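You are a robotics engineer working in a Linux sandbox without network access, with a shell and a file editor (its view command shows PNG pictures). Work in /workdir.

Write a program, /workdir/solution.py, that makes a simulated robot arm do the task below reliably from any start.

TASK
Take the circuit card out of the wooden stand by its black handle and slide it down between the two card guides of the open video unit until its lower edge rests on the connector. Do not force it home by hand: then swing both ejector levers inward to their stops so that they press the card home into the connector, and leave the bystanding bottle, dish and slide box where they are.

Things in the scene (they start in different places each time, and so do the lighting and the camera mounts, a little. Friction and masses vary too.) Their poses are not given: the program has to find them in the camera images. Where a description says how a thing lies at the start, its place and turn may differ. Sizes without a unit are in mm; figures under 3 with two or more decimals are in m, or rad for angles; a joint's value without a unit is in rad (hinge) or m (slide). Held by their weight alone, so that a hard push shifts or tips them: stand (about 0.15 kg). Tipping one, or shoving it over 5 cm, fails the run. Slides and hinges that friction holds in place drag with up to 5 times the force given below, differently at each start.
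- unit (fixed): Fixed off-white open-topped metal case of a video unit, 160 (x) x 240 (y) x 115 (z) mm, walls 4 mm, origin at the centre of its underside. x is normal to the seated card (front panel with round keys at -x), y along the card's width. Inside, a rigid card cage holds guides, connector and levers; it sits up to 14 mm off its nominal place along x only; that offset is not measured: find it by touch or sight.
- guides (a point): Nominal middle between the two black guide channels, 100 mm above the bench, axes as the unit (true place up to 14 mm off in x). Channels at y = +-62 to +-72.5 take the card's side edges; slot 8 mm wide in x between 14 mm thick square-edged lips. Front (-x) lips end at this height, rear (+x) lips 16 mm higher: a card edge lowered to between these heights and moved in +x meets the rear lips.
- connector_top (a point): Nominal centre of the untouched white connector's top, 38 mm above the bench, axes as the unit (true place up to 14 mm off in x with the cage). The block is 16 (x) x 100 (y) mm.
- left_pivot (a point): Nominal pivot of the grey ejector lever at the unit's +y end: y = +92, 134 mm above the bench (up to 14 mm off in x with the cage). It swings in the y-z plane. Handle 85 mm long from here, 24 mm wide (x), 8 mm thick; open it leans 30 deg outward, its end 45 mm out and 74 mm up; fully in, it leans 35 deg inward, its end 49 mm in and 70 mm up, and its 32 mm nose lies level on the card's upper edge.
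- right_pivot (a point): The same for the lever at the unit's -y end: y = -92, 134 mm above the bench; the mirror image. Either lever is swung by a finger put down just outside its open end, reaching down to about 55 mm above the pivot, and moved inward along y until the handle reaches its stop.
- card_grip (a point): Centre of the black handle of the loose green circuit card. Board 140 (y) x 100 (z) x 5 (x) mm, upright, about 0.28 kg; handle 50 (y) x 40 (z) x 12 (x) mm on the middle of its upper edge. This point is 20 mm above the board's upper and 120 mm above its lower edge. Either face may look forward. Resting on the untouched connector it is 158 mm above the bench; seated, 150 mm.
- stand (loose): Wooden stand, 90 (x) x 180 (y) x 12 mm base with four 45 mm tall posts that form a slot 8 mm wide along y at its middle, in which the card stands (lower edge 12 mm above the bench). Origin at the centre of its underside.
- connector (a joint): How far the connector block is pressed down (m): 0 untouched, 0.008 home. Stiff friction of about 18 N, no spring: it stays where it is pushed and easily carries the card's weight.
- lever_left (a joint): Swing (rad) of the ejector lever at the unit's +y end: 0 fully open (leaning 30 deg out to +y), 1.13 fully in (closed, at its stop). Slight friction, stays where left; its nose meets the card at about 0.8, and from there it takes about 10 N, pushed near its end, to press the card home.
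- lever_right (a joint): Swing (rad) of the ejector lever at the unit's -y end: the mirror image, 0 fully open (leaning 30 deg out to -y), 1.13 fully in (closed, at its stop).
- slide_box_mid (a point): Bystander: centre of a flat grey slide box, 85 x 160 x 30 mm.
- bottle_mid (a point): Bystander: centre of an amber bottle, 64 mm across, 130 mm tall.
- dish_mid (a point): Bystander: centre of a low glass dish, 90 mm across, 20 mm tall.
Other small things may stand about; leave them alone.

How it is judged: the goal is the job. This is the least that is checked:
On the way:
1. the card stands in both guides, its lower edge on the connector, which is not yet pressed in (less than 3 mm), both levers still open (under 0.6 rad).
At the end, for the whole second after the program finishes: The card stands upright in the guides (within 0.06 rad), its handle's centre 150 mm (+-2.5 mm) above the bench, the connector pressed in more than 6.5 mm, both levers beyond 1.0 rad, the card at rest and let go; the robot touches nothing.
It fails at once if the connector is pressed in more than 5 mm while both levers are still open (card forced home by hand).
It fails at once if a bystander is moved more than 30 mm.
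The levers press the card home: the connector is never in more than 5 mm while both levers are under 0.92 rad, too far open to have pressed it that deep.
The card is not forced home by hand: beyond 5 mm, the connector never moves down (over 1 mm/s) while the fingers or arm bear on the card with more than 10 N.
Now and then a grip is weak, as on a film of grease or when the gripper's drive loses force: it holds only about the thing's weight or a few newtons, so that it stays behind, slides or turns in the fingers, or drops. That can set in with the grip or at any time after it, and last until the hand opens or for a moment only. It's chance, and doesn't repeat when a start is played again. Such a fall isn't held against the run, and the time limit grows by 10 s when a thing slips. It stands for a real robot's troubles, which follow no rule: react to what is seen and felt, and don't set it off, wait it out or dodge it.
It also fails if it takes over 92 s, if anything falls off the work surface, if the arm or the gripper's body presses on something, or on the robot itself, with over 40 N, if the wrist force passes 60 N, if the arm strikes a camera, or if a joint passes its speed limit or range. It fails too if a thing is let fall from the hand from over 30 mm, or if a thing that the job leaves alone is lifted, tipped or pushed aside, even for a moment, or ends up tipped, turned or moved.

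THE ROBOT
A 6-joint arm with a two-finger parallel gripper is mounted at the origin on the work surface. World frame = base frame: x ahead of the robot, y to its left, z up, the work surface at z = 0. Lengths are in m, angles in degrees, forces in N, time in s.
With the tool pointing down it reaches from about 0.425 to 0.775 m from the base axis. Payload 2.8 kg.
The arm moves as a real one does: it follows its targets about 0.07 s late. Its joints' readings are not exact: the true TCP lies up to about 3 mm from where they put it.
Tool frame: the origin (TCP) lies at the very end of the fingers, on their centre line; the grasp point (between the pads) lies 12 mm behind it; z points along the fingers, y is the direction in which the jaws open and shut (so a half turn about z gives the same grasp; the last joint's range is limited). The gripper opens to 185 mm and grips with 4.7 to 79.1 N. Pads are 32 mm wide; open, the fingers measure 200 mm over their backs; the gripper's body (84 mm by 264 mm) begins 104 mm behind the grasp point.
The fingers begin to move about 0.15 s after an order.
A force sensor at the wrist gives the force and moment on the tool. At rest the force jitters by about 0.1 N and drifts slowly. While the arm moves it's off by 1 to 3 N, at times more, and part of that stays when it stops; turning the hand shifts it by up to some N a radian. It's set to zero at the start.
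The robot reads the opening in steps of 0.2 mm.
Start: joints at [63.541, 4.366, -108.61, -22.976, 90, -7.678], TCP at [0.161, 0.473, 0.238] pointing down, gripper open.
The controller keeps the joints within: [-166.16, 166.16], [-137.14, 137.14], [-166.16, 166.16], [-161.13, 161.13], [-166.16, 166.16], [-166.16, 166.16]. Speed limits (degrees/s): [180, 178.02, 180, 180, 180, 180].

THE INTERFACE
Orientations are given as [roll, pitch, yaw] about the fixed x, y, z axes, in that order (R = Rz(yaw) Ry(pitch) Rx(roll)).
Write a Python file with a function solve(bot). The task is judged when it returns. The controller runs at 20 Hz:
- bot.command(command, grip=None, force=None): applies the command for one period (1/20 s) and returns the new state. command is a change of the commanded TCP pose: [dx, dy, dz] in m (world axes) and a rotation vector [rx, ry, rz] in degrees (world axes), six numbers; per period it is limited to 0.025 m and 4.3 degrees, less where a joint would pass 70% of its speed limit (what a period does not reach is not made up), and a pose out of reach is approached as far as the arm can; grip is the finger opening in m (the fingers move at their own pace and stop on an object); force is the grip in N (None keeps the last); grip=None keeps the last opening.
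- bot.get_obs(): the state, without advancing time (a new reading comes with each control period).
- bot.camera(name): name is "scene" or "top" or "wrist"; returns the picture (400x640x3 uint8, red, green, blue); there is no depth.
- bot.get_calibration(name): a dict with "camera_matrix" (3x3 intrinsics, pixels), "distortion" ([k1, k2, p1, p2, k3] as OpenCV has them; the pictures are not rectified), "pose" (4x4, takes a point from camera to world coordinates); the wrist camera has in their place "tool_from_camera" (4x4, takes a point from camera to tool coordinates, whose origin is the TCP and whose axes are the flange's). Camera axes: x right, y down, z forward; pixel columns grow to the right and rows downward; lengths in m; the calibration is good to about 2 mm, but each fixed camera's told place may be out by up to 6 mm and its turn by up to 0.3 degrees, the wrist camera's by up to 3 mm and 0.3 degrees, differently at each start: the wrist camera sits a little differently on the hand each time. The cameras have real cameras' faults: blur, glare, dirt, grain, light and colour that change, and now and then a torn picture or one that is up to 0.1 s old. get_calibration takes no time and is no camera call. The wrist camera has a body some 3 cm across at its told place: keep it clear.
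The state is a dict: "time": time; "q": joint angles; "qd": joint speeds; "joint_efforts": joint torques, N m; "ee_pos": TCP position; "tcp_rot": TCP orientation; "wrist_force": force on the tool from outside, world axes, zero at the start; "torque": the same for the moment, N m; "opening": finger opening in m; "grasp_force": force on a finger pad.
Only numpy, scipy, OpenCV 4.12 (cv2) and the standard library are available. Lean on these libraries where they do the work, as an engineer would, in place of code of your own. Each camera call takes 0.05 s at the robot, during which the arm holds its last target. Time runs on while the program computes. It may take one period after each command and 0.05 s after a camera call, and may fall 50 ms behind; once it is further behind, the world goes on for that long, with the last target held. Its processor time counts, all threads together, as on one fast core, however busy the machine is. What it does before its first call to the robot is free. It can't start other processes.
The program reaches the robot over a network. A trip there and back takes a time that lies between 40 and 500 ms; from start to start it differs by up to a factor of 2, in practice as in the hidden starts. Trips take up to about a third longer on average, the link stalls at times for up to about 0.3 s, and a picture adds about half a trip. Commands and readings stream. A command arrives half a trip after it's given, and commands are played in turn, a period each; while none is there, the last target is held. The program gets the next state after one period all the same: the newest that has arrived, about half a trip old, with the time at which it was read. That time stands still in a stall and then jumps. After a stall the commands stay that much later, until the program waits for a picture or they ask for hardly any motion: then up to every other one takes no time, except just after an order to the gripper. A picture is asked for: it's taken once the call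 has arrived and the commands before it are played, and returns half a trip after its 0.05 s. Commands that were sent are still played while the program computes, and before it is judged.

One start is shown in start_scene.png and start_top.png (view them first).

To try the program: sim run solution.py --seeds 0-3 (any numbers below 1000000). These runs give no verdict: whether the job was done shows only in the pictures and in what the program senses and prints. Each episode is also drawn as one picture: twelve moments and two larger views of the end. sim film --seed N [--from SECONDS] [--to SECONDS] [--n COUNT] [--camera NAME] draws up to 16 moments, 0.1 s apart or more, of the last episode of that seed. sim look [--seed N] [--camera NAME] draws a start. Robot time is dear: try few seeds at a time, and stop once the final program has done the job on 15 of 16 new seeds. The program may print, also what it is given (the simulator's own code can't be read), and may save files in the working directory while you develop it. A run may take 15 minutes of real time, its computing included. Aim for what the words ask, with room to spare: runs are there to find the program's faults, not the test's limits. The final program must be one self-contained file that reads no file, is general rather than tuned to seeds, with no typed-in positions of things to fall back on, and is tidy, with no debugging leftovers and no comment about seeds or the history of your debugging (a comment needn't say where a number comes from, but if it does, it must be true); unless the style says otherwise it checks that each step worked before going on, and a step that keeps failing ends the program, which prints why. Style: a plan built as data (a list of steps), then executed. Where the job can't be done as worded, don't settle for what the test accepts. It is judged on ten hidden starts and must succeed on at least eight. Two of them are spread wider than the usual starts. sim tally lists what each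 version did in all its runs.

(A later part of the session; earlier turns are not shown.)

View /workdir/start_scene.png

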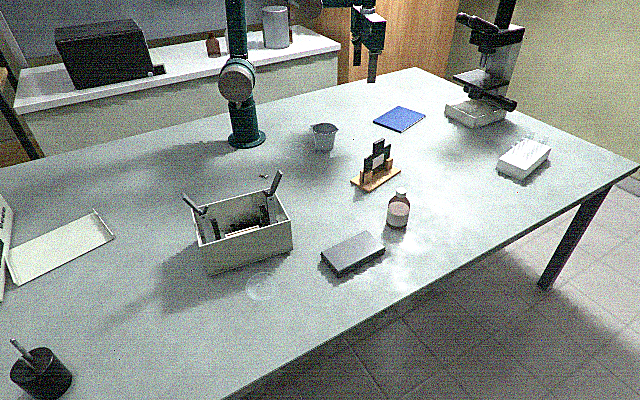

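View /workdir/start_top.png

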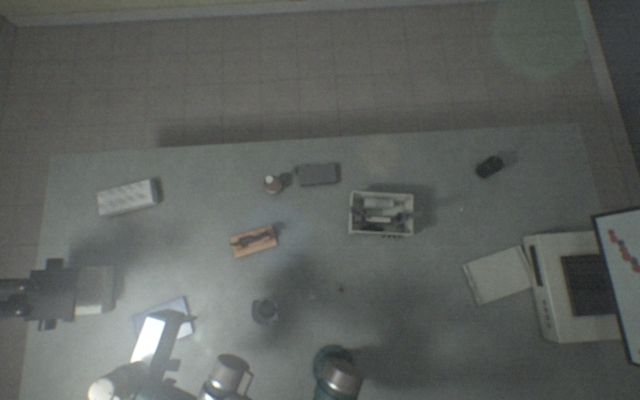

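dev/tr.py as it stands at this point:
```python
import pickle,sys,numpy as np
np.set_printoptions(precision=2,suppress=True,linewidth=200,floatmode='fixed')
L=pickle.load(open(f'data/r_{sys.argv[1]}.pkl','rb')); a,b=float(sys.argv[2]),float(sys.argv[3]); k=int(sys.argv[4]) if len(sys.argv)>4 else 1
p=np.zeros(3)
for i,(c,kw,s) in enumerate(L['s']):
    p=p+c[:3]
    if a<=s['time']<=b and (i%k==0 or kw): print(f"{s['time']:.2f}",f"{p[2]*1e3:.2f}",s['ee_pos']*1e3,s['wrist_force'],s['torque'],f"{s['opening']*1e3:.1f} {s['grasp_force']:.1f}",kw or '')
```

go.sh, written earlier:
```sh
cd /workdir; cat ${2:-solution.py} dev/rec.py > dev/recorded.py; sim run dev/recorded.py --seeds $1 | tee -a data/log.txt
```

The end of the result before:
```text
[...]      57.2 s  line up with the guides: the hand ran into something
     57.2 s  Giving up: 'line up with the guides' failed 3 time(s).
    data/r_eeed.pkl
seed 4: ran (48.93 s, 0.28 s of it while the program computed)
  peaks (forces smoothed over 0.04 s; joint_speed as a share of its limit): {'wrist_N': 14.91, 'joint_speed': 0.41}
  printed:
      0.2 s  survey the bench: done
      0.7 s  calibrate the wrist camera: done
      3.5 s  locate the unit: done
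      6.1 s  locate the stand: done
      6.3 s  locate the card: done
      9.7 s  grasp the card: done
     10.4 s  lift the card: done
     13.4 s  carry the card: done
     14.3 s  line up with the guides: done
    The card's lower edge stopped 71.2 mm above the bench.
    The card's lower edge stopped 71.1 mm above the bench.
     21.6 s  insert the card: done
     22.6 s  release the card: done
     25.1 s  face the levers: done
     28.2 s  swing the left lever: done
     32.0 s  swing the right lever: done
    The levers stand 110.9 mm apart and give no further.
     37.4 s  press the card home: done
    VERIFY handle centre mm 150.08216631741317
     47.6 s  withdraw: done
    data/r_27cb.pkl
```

```bash
cd /workdir; python3 dev/tr.py cee2 21.4 24.4 3; cat > dev/probe.py <<'E'
def _probe(job):
    arm = job.arm; arm.rest(); T = job.carrying(job.cage @ pose((0, 0, .088)))
    arm.lower(T[2, 3], .02, 4, arm.force); arm.rest(); out = []
    for ax in (0, 1):
        e = []
        for sg in (1, -1):
            arm.move(T); arm.rest(); f0 = arm.force
            for i in range(70):
                arm.step(pose(sg * 1e-4 * job.cage[:3, ax]) @ arm.goal)
                if -sg * (arm.force - f0) @ job.cage[:3, ax] > 1.2: break
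            e.append((inv(job.cage) @ arm.tool @ job.held)[ax, 3] * 1e3)
        out.append((np.round(e, 2), 'centre', round(np.mean(e), 2)))
    print('PROBE', out)
PLAN = PLAN[:9] + [Step('probe', _probe, then=END)]
E
cat solution.py dev/probe.py > dev/v.py; bash dev/go.sh 17-19 dev/v.py | grep -v 'done$\|drawn'
```

```text
21.47 1.12 [ 488.65 -272.36  239.72] [-3.03  2.18 -5.29] [ 0.01  0.10 -0.06] 11.8 40.0 
21.62 1.12 [ 488.98 -272.60  239.33] [-2.62  2.28 -3.47] [-0.01  0.02 -0.03] 11.8 40.0 
21.77 -1.38 [ 489.12 -272.69  239.28] [-2.80  2.40 -3.86] [ 0.03  0.07 -0.04] 11.8 40.0 
21.92 -2.41 [ 490.40 -273.62  237.83] [-2.80  1.91 -3.65] [-0.02 -0.01 -0.05] 11.8 40.0 
22.07 -5.09 [ 490.00 -273.34  235.72] [-2.00  1.99 -3.28] [-0.02  0.01 -0.04] 11.8 40.0 
22.22 -7.85 [ 489.48 -272.97  232.79] [-2.57  2.15 -3.58] [ 0.01  0.04 -0.05] 11.8 40.0 
22.37 -10.38 [ 489.44 -272.94  229.93] [-2.75  2.21 -3.70] [-0.01  0.03 -0.05] 11.8 40.0 
22.52 -13.22 [ 489.49 -272.98  227.20] [-2.62  1.80 -3.35] [-0.02  0.01 -0.05] 11.8 40.0 
22.67 -16.20 [ 489.38 -273.08  224.30] [-2.51  1.94 -3.49] [-0.00  0.01 -0.05] 11.8 40.0 
22.82 -19.08 [ 489.23 -273.32  221.35] [-2.43  1.92 -3.51] [-0.02  0.02 -0.03] 11.8 40.0 
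22.97 -21.92 [ 489.25 -273.38  218.48] [-2.50  2.33 -3.50] [-0.01  0.02 -0.05] 11.8 40.0 
23.12 -24.83 [ 489.28 -273.40  215.63] [-2.62  2.09 -3.81] [-0.01  0.01 -0.04] 11.8 40.0 
23.27 -27.74 [ 489.27 -273.40  212.72] [-2.45  2.16 -3.68] [-0.02  0.02 -0.05] 11.8 40.0 
23.42 -30.63 [ 489.28 -273.40  209.81] [-2.48  2.14 -3.60] [-0.00  0.01 -0.04] 11.8 40.0 
23.57 -33.50 [ 489.31 -273.41  206.94] [-2.84  2.23 -3.76] [-0.01  0.01 -0.04] 11.8 40.0 
23.72 -36.41 [ 489.32 -273.41  204.08] [-3.32  2.97 -1.27] [ 0.11  0.14 -0.05] 11.8 40.0 
23.87 -38.78 [ 489.48 -273.46  201.50] [-1.01  2.35 -3.68] [ 0.11 -0.59  0.07] 11.8 40.0 
24.02 -42.47 [ 489.56 -273.53  198.95] [-1.25  2.81 -3.08] [ 0.11 -0.45  0.04] 11.8 40.0 
24.17 -46.36 [ 489.39 -273.37  195.00] [-0.37  3.10 -2.63] [ 0.24 -0.81  0.09] 11.8 40.0 
24.32 -49.96 [ 489.37 -273.35  191.13] [ 0.30  2.40 -3.05] [ 0.24 -0.95  0.09] 11.8 40.0 
seed 17: ran (25.47 s, 0.3 s of it while the program computed)
  peaks (forces smoothed over 0.04 s; joint_speed as a share of its limit): {'wrist_N': 5.82, 'joint_speed': 0.4}
  printed:
    PROBE [(array([1.12, 1.03]), 'centre', np.float64(1.08)), (array([ 3.11, -2.17]), 'centre', np.float64(0.47))]
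    data/r_e8f8.pkl
seed 18: ran (28.02 s, 0.35 s of it while the program computed)
  peaks (forces smoothed over 0.04 s; joint_speed as a share of its limit): {'wrist_N': 5.46, 'joint_speed': 0.31}
  printed:
    PROBE [(array([ 2.08, -1.03]), 'centre', np.float64(0.53)), (array([ 3.35, -1.9 ]), 'centre', np.float64(0.73))]
    data/r_c540.pkl
seed 19: ran (27.78 s, 0.34 s of it while the program computed)
  peaks (forces smoothed over 0.04 s; joint_speed as a share of its limit): {'wrist_N': 5.43, 'joint_speed': 0.31}
  printed:
    PROBE [(array([ 2.1 , -1.11]), 'centre', np.float64(0.5)), (array([ 3.23, -2.03]), 'centre', np.float64(0.6))]
    data/r_3d80.pkl
3 run
```

```bash
cd /workdir; sed -n '1,/^# -* the job/p' solution.py; awk 'length>120{print FILENAME": "FNR}' solution.py; grep -n -i 'seed\|debug\|open(' solution.py; wc -l solution.py
```

```text
"""Fit the circuit card into the video unit and press it home with the ejector levers.

The fixed cameras find the unit and the stand roughly; edge fits in the wrist camera's
pictures place them, the card and the card cage to a fraction of a millimetre. The card is
lowered under a force guard until it touches the connector. The jaws then swing each lever
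most of the way and finally squeeze both at once, so the grip force limits the press.

Lengths are in m, angles in degrees, forces in N. Poses are 4x4 matrices. The card's frame
is at the middle of its lower edge, with x normal to the board.
"""
from collections import Counter, namedtuple

import cv2
import numpy as np
from numpy.linalg import inv, norm
from scipy.optimize import least_squares
from scipy.spatial.transform import Rotation

cv2.setNumThreads(1)

PERIOD = 0.05
OPEN = 0.185
WRIST_RANGE = 162            # usable part of the last joint's range
TURN_RATES = (45, 45, 75)    # degrees/s at most, about x, y and z
WORKSPACE = ((0.55, 0.0), 0.62)  # centre and half width of the square searched for things

RIM = (0.080, 0.120, 0.115)  # half sizes and height of the unit's rim
BASE = (0.045, 0.090, 0.012)  # the same for the stand's base
WALL, FLOOR, POST_TOP = 0.004, 0.004, 0.057
CONNECTOR_TOP, FRONT_LIPS, REAR_LIPS = 0.038, 0.100, 0.116
BOARD_TOP, HANDLE_TOP = 0.100, 0.140

GRIP_HEIGHT = 0.104          # finger ends above the card's lower edge
LYING_GRIP = 0.122           # pads' middle from the lower edge when the card is picked up flat
GRIP_FORCE, FULL_FORCE = 40, 79
CARRY_HEIGHT = 0.16          # card's lower edge: clears rim and bottle even if it has slid
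LANE = 0.04                  # the card passes the levers this far in front of or behind them
ABOVE_LEVERS, ON_LEVERS = 0.232, 0.192  # heights of the finger ends
OUTSIDE_OPEN, OUTSIDE_SWUNG = 0.148, 0.085  # a finger's y: outside an open lever, after its swing
CLOSED_SPAN = 0.112          # jaw opening across both levers at their stops


class Failure(Exception):
    """A step did not do what it should."""


class CardLost(Failure):
    """The card is no longer between the fingers."""


# ---------------------------------------------------------------- geometry

def pose(xyz=(0, 0, 0), rpy=(0, 0, 0)):
    T = np.eye(4)
    T[:3, :3] = Rotation.from_euler("xyz", rpy, degrees=True).as_matrix()
    T[:3, 3] = xyz
    return T


def put(T, points):
    return np.asarray(points, float) @ T[:3, :3].T + T[:3, 3]


def yaw_of(T):
    return np.degrees(np.arctan2(T[1, 0], T[0, 0]))


def at_height(T, z):
    return pose((0, 0, z - T[2, 3])) @ T


def hand(xyz, yaw):
    """Tool pointing down: at yaw 90 the jaws close along x, at yaw 0 along y."""
    return pose(xyz, (180, 0, yaw))


def wrist_angle(tool):
    """About where the last joint stands with the tool pointing down at this pose."""
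    bearing = np.degrees(np.arctan2(tool[1, 3], tool[0, 3]))
    return (bearing - 8 - yaw_of(tool) + 180) % 360 - 180


def wrist_can_take(frame, yaw):
    return abs(wrist_angle(frame @ hand((0, 0, 0), yaw))) < WRIST_RANGE - 12


def within_wrist_range(frame, yaw):
    """The frame of a symmetric thing, turned by half a turn if the wrist needs that."""
    return frame if wrist_can_take(frame, yaw) else frame @ pose(rpy=(0, 0, 180))


# ---------------------------------------------------------------- vision

class View:
    """A picture with its camera model and the colour channels that the fits use."""

    def __init__(self, image, calibration, camera_pose):
        self.T = camera_pose
        self.K = np.array(calibration["camera_matrix"], float)
        self.distortion = np.array(calibration["distortion"], float)
        self.colour = cv2.GaussianBlur(image.astype(np.float32), (0, 0), 0.7)
        self.colour /= self.colour.mean() + 10
        red, green, blue = cv2.split(self.colour)
        self.bright, self.warm, self.dark = (red + green + blue) / 3, red - blue, -red
        self.green = (green - (red + blue) / 2) / (self.bright + 0.1)

    def project(self, points):
        p = put(inv(self.T), np.reshape(points, (-1, 3)))
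        x, y = p[:, 0] / p[:, 2], p[:, 1] / p[:, 2]
        k1, k2, p1, p2, k3 = self.distortion
        r = np.minimum(x * x + y * y, 1.5)
        f = 1 + r * (k1 + r * (k2 + r * k3))
        bent = np.c_[x * f + 2 * p1 * x * y + p2 * (r + 2 * x * x),
                     y * f + p1 * (r + 2 * y * y) + 2 * p2 * x * y]
        return bent * np.diag(self.K)[:2] + self.K[:2, 2]

    def sample(self, channel, pixels):
        return cv2.remap(channel, pixels.astype(np.float32), None, cv2.INTER_LINEAR,
                         borderMode=cv2.BORDER_REPLICATE)

    def plan_view(self, channel, z, centre, half_width, cell):
        """The channel as seen from straight above on the level plane at height z."""
        n = round(half_width / cell)
        x, y = np.meshgrid(*[c + cell * np.arange(-n, n + 1) for c in centre])
        pixels = self.project(np.dstack([x, y, np.full_like(x, z)]))
        return self.sample(channel, pixels.reshape(*x.shape, 2))


def search(plans, score, centre, cell, yaws):
    """Poses on the bench at which the plan views score best together, best first."""
    n = len(plans[0]) // 2
    slack = np.ones((2 * len(plans) - 1,) * 2, np.uint8)  # the cameras disagree a little
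    found = []
    for yaw in yaws:
        M = cv2.getRotationMatrix2D((n, n), float(yaw), 1)
        total = sum(cv2.dilate(score(cv2.warpAffine(p, M, p.shape, borderMode=cv2.BORDER_REPLICATE)), slack)
                    for p in plans)
        _, value, _, at = cv2.minMaxLoc(total)
        found.append((value, *np.add(centre, (cv2.invertAffineTransform(M) @ [*at, 1] - n) * cell), yaw))
    poses = []
    for _, x, y, yaw in sorted(found, reverse=True):
        if all(norm(T[:2, 3] - (x, y)) > 0.08 for T in poses):
            poses.append(pose((x, y, 0), (0, 0, yaw)))
    return poses


def search_unit(views, centre, half_width, cell, yaws):
    """Look for the rim: four thin bright lines."""
    hx, hy = (round((h - 0.0021) / cell) for h in RIM[:2])

    def score(g):
        total = 0
        for axis, half, window in ((1, hx, (2, 2 * hy - 1)), (0, hy, (2 * hx - 1, 2))):
            ridge = g - np.maximum(np.roll(g, 3, axis), np.roll(g, -3, axis))
            line = cv2.blur(np.clip(ridge, -0.05, 0.15), window)
            total = total + np.roll(line, half, axis) + np.roll(line, -half - 1, axis)
        return total

    plans = [np.log(v.plan_view(v.bright, RIM[2], centre, half_width, cell) + 0.1) for v in views]
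    return search(plans, score, centre, cell, yaws)


def search_patch(plans, half_sizes, contrast, centre, cell, yaws):
    """Look for a rectangle in which the plan views stand out from their surroundings."""
    inner = tuple(2 * round(h / cell) + 1 for h in half_sizes)
    outer = tuple(n + 8 for n in inner)

    def score(g):
        a, b = (cv2.boxFilter(g, -1, size, normalize=False) for size in (inner, outer))
        return a / float(np.prod(inner)) - (b - a) / float(np.prod(outer) - np.prod(inner))

    return search([np.clip(p - np.median(p), 0, contrast) for p in plans], score, centre, cell, yaws)


def search_stand(views, centre, half_width, cell, yaws):
    plans = [v.plan_view(v.warm / (v.bright + 0.1), BASE[2], centre, half_width, cell) for v in views]
    return search_patch(plans, BASE[:2], 0.5, centre, cell, yaws)


def outline(hx, hy, z, step, keep=lambda x, y: True):
    """Points on a level rectangle, each followed by its outward direction."""
    def spaced(half):
        count = max(3, round(2 * half / step))
        return half * (2 * (np.arange(count) + 0.5) / count - 1)

    rows = [(s * hx, y, z, s, 0, 0) for s in (-1, 1) for y in spaced(hy)]
    rows += [(x, s * hy, z, 0, s, 0) for s in (-1, 1) for x in spaced(hx)]
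    return np.array([row for row in rows if keep(*row[:2])])


RIM_EDGES = outline(*RIM, 0.005)
BASE_EDGES = outline(*BASE, 0.005)
STRIPE_EDGES = outline(0.002, 0.045, CONNECTOR_TOP, 0.004, lambda x, y: abs(y) < 0.04)
CARD_EDGES = np.r_[outline(0.0025, 0.070, BOARD_TOP, 0.002, lambda x, y: abs(y) > 0.04),
                   outline(0.006, 0.025, HANDLE_TOP, 0.002, lambda x, y: abs(x) > 0.0025)]
LYING_EDGES = outline(0.050, 0.070, 0.006, 0.004)
HELD_MARKS = ((0, 0.070, BOARD_TOP), (-0.0035, -0.025, HANDLE_TOP))  # ends seen past the fingers


def fit_edges(view, channel, edges, guess, spread, reaches):
    """Move a pose until its edges lie where the channel drops going outward.

    spread is how far the guess may be out along and about its own axes (0: not at all), and
    reaches are the search distances in pixels, one per round. Returns the pose and the
    share of the edge points that were found within a pixel of it.
    """
    points, outward = edges[:, :3], edges[:, 3:]
    spread = np.array(spread, float)
    free = np.flatnonzero(spread)

    def moved(z):
        change = np.zeros(6)
        change[free] = z * spread[free]
        return guess @ pose(change[:3], change[3:])

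    def misfit(z):
        return ((view.project(put(moved(z), points)) - target) * normal).sum(1)[found]

    z = np.zeros(len(free))
    for reach in reaches:
        at, along, out = (view.project(put(moved(z), points + 1e-3 * d))
                          for d in (0, np.cross((0, 0, 1), outward), outward))
        normal = (along - at)[:, ::-1] * (1, -1)
        normal *= (np.sign((normal * (out - at)).sum(1)) / norm(normal, axis=1))[:, None]
        steps = np.arange(-reach - 1, reach + 1.01, 0.25)
        values = view.sample(channel, at[:, None] + steps[None, :, None] * normal[:, None])
        drop = cv2.blur(values[:, :-8] - values[:, 8:], (3, 1))
        peak = drop.argmax(1)
        found = (drop.max(1) > 0.03) & (peak > 0) & (peak < drop.shape[1] - 1)
        found &= ((at > 2) & (at < np.subtract(channel.shape[::-1], 3))).all(1)
        if found.sum() < 6:
            return guess, 0.0
        target = at + steps[peak + 4, None] * normal
        z = least_squares(lambda z: np.r_[misfit(z) / max(0.5, reach / 6), z], z,
                          loss="cauchy", max_nfev=8, xtol=1e-3, ftol=1e-3).x
    return moved(z), (abs(misfit(z)) < 1).sum() / len(edges)


def fit_rim(view, guess):
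    return fit_edges(view, view.bright, RIM_EDGES, guess, (0.01, 0.01, 0.004, 0, 0, 3), (8, 3, 2))


def fit_base(view, guess):
    return fit_edges(view, view.warm, BASE_EDGES, guess, (0.01, 0.01, 0, 0, 0, 3), (8, 3, 2))


def find_stand(view, rough):
    yaws = yaw_of(rough) + np.arange(-15, 15.1, 1.5)
    return fit_base(view, at_height(search_stand([view], rough[:2, 3], 0.17, 0.002, yaws)[0], rough[2, 3]))


def find_standing_card(view, stand):
    """The card in the stand's slot: a scan along the slot for its ends, then an edge fit."""
    shifts = np.arange(-0.045, 0.045, 0.0005)
    ends = CARD_EDGES[CARD_EDGES[:, 4] != 0]
    slot = stand @ pose((0, 0, BASE[2]))

    def darkness(outward):
        points = ends[:, :3] + outward * ends[:, 3:] + shifts[:, None, None] * (0, 1, 0)
        return view.sample(view.dark, view.project(put(slot, points)).reshape(len(shifts), -1, 2))

    score = np.tanh((darkness(-0.001) - darkness(0.001)) / 0.2).sum(1)
    guess = slot @ pose((0, shifts[score.argmax()], 0))
    card, share = fit_edges(view, view.dark, CARD_EDGES, guess, (0.002, 0.002, 0.002, 0, 0, 1), (6, 3, 2))
    handle, wood = (np.median(view.sample(view.warm, view.project(put(T, edges[:, :3]))[None]))
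                    for T, edges in ((card, outline(0.003, 0.02, HANDLE_TOP, 0.004)),
                                     (stand, outline(0.035, 0.08, BASE[2], 0.01))))
    return card, share if handle < 0.5 * wood else 0.0  # an empty stand's grain has edges too


def find_lying_card(view, centre):
    """The board lying on the bench; the pose's x runs from its middle to the gold contacts."""
    green = np.zeros_like(view.green)
    green[1:360, 1:-1] = (view.green - np.median(view.green))[1:360, 1:-1]  # less the green gripper body
    plan = view.plan_view(green, 0.006, centre, 0.32, 0.003)
    guesses = search_patch([plan], (0.05, 0.07), 0.1, centre, 0.003, range(-90, 90, 4))[:2]
    board, share = max((fit_edges(view, view.green, LYING_EDGES, T, (0.006, 0.006, 0, 0, 0, 3), (6, 3, 2))
                        for T in guesses), key=lambda fit: fit[1])

    def gold(end):
        strip = [[(end * x, y, 0.006) for y in np.linspace(-0.04, 0.04, 9)] for x in np.linspace(0.04, 0.048, 5)]
        return view.sample(view.warm, view.project(put(board, strip)).reshape(5, 9, 2)).mean(1).max()

    return (board if gold(1) > gold(-1) else board @ pose(rpy=(0, 0, 180))), share


def find_handle_on_rim(view, unit):
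    """The side and y at which a leaning card's handle hides the bright rim, or None."""
    ys = np.arange(-0.11, 0.11, 0.001)
    for side in (-1, 1):
        line = [(side * (RIM[0] - WALL / 2), y, RIM[2]) for y in ys]
        brightness = view.sample(view.bright, view.project(put(unit, line))[None])[0]
        hidden = brightness < 0.7 * np.percentile(brightness, 75)
        if 35 < hidden.sum() < 100 and ys[hidden].std() < 0.03:
            return side, ys[hidden].mean()
    return None


def edge_near(view, pixel, reach):
    """The strongest level edge within reach rows of a pixel, or None if there is none."""
    rows = np.arange(-reach - 1, reach + 1.01, 0.25)
    patch = np.stack(np.broadcast_arrays(pixel[0] + np.arange(-2, 3)[:, None], pixel[1] + rows), -1)
    profile = np.log(view.sample(view.colour, patch).mean(0) + 0.13)
    strength = norm(profile[8:] - profile[:-8], axis=1)
    inner = strength[1:-1]
    peaks = np.flatnonzero((inner >= strength[:-2]) & (inner >= strength[2:]) & (inner > 0.15))
    if len(peaks) == 0:
        return None
    return np.array((pixel[0], pixel[1] + rows[peaks[inner[peaks].argmax()] + 5]))


# ---------------------------------------------------------------- arm

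class Arm:
    """Streams smooth, force-guarded motions and takes pictures."""

    def __init__(self, bot):
        self.bot = bot
        self.calibration = {name: bot.get_calibration(name) for name in ("top", "scene", "wrist")}
        self.mount = np.array(self.calibration["wrist"]["tool_from_camera"], float)
        self.state = bot.get_obs()
        self.fresh = True            # whether the last command brought a new reading
        self.goal = self.sent = self.tool
        self.trim = np.zeros(3)      # added to the goal so that the reading meets it
        self.order = {}              # gripper order to go with the next command
        self.holding = False         # the jaws are meant to be carrying the card
        self.tightened = False

    @property
    def tool(self):
        return pose(self.state["ee_pos"], self.state["tcp_rot"])

    @property
    def force(self):
        return np.array(self.state["wrist_force"], float)

    @property
    def opening(self):
        return self.state["opening"]

    @property
    def is_empty(self):
        return self.opening < 0.008

    @property
    def grip_is_weak(self):
        return self.state["grasp_force"] < 0.6 * GRIP_FORCE

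    @property
    def error(self):
        return self.goal[:3, 3] - self.tool[:3, 3]

    def step(self, goal=None):
        if goal is not None:
            self.goal = goal
        if self.holding and self.grip_is_weak and not self.tightened:
            self.order, self.tightened = {"grip": 0, "force": FULL_FORCE}, True
        target = pose(self.trim) @ self.goal
        turn = Rotation.from_matrix(target[:3, :3] @ self.sent[:3, :3].T).as_rotvec(degrees=True)
        state = self.bot.command(np.r_[target[:3, 3] - self.sent[:3, 3], turn], **self.order)
        self.fresh = state["time"] > self.state["time"]
        self.state, self.sent, self.order = state, target, {}

    def hold(self, seconds):
        for _ in range(round(seconds / PERIOD)):
            self.step()

    def move(self, *goals, speed=0.4, accel=1.0, limit=15):
        """Go through the goals with rounded corners; fails if the force changes by limit."""
        legs, start, begin, clock = [], self.goal, self.goal, 0.0
        for goal in goals:
            shift = goal[:3, 3] - begin[:3, 3]
            turn = Rotation.from_matrix(goal[:3, :3] @ begin[:3, :3].T).as_rotvec(degrees=True)
            if abs(wrist_angle(begin) - turn[2] - wrist_angle(goal)) > 180:
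                turn *= 1 - 360 / norm(turn)  # the short way round passes the last joint's limit
            seconds = max(1.6 * norm(shift) / speed, np.sqrt(5 * norm(shift) / accel),
                          1.6 * norm(turn / TURN_RATES), 0.15)
            if legs:
                clock -= 0.35 * min(seconds, legs[-1][1])
            legs.append((clock, seconds, shift, turn))
            begin, clock = goal, clock + seconds
        unloaded = self.force
        for t in np.arange(1, np.ceil(clock / PERIOD) + 1) * PERIOD:
            T = start.copy()
            for since, seconds, shift, turn in legs:
                u = 0.5 - 0.5 * np.cos(np.pi * np.clip((t - since) / seconds, 0, 1))
                T[:3, :3] = Rotation.from_rotvec(u * turn, degrees=True).as_matrix() @ T[:3, :3]
                T[:3, 3] += u * shift
            self.step(T)
            if norm(self.force - unloaded) > limit:
                self.yield_to_contact()
                raise Failure("the hand ran into something")

    def yield_to_contact(self):
        """Take the goal back to where the tool was when the contact was felt."""
        self.step(pose(-np.clip(self.error, -0.012, 0.012)) @ self.goal)

    def rest(self):
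        """Wait until the arm has come to a stop."""
        self.hold(0.1)
        still = 0
        for _ in range(40):
            before = self.tool[:3, 3]
            self.step()
            if self.fresh:
                still = still + 1 if norm(self.tool[:3, 3] - before) < 1.5e-4 else 0
            if still >= 2 and norm(self.error) < 0.005:
                return
            if still >= 16:
                self.goal = self.sent = self.tool
                raise Failure("the arm stopped short of its goal")

    def feel(self, direction, distance, speed, limit, unloaded):
        """Go straight along a direction; returns True if a contact stopped the tool first.

        The goal never gets far ahead of the last reading, which bounds the contact force
        however late the readings come. Across the way, the tool gives way to a steady push,
        and any steady error is trimmed away.
        """
        direction = np.array(direction, float)
        lead = 0.0012 + 0.1 * speed
        for _ in range(round((3 * abs(distance) / speed + 2) / PERIOD)):
            load = self.force - unloaded
            across = load - (load @ direction) * direction
            if -load @ direction > limit or norm(across) > 12 or (self.holding and self.is_empty):
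                self.yield_to_contact()
                return True
            if distance < 1e-6:
                return False
            behind = self.error @ direction
            if self.fresh and norm(across) > 2:
                self.goal = pose(4e-5 * across * (1 - 2 / norm(across))) @ self.goal
            elif self.fresh:
                self.trim = np.clip(self.trim + 0.06 * (self.error - behind * direction), -0.0015, 0.0015)
            stride = min(speed * PERIOD, distance, max(0, lead - behind))
            distance -= stride
            self.step(pose(stride * direction) @ self.goal)
        return True

    def lower(self, z, speed, limit, unloaded):
        return self.feel((0, 0, -1), self.goal[2, 3] - z, speed, limit, unloaded)

    def rise(self, z, **options):
        if self.goal[2, 3] < z - 0.001:
            self.move(at_height(self.goal, z), **options)

    def order_jaws(self, opening, force=GRIP_FORCE):
        self.order = {"grip": opening, "force": force}
        self.holding = self.tightened = False

    def jaws(self, opening, force=GRIP_FORCE):
        """Order the jaws and wait until they have got there or stopped on something."""
        self.order_jaws(opening, force)
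        ordered, start, still = self.state["time"], self.opening, 0
        for _ in range(80):
            before = self.opening
            self.step()
            if self.fresh:
                still = still + 1 if abs(self.opening - before) < 3e-4 else 0
            begun = abs(self.opening - start) > 0.003 or self.state["time"] - ordered > 0.8
            if abs(self.opening - opening) < 0.002 or (begun and still >= 4):
                break

    def look(self, name="wrist"):
        image = self.bot.camera(name)
        self.state = self.bot.get_obs()
        calibration = self.calibration[name]
        camera_pose = self.tool @ self.mount if name == "wrist" else np.array(calibration["pose"], float)
        return View(image, calibration, camera_pose)

    def measure(self, fit, least, what, within=7e-4):
        """The pose on which two wrist pictures agree; fit(view) gives a pose and its support."""
        poses = []
        for _ in range(5):
            T, share = fit(self.look())
            if share < least:
                continue
            for other in poses:
                if norm(T[:2, 3] - other[:2, 3]) < within:
                    return pose((other[:3, 3] - T[:3, 3]) / 2) @ T
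            poses.append(T)
        raise Failure(f"the wrist camera could not make out {what}")


# ---------------------------------------------------------------- the job
1132 solution.py
```

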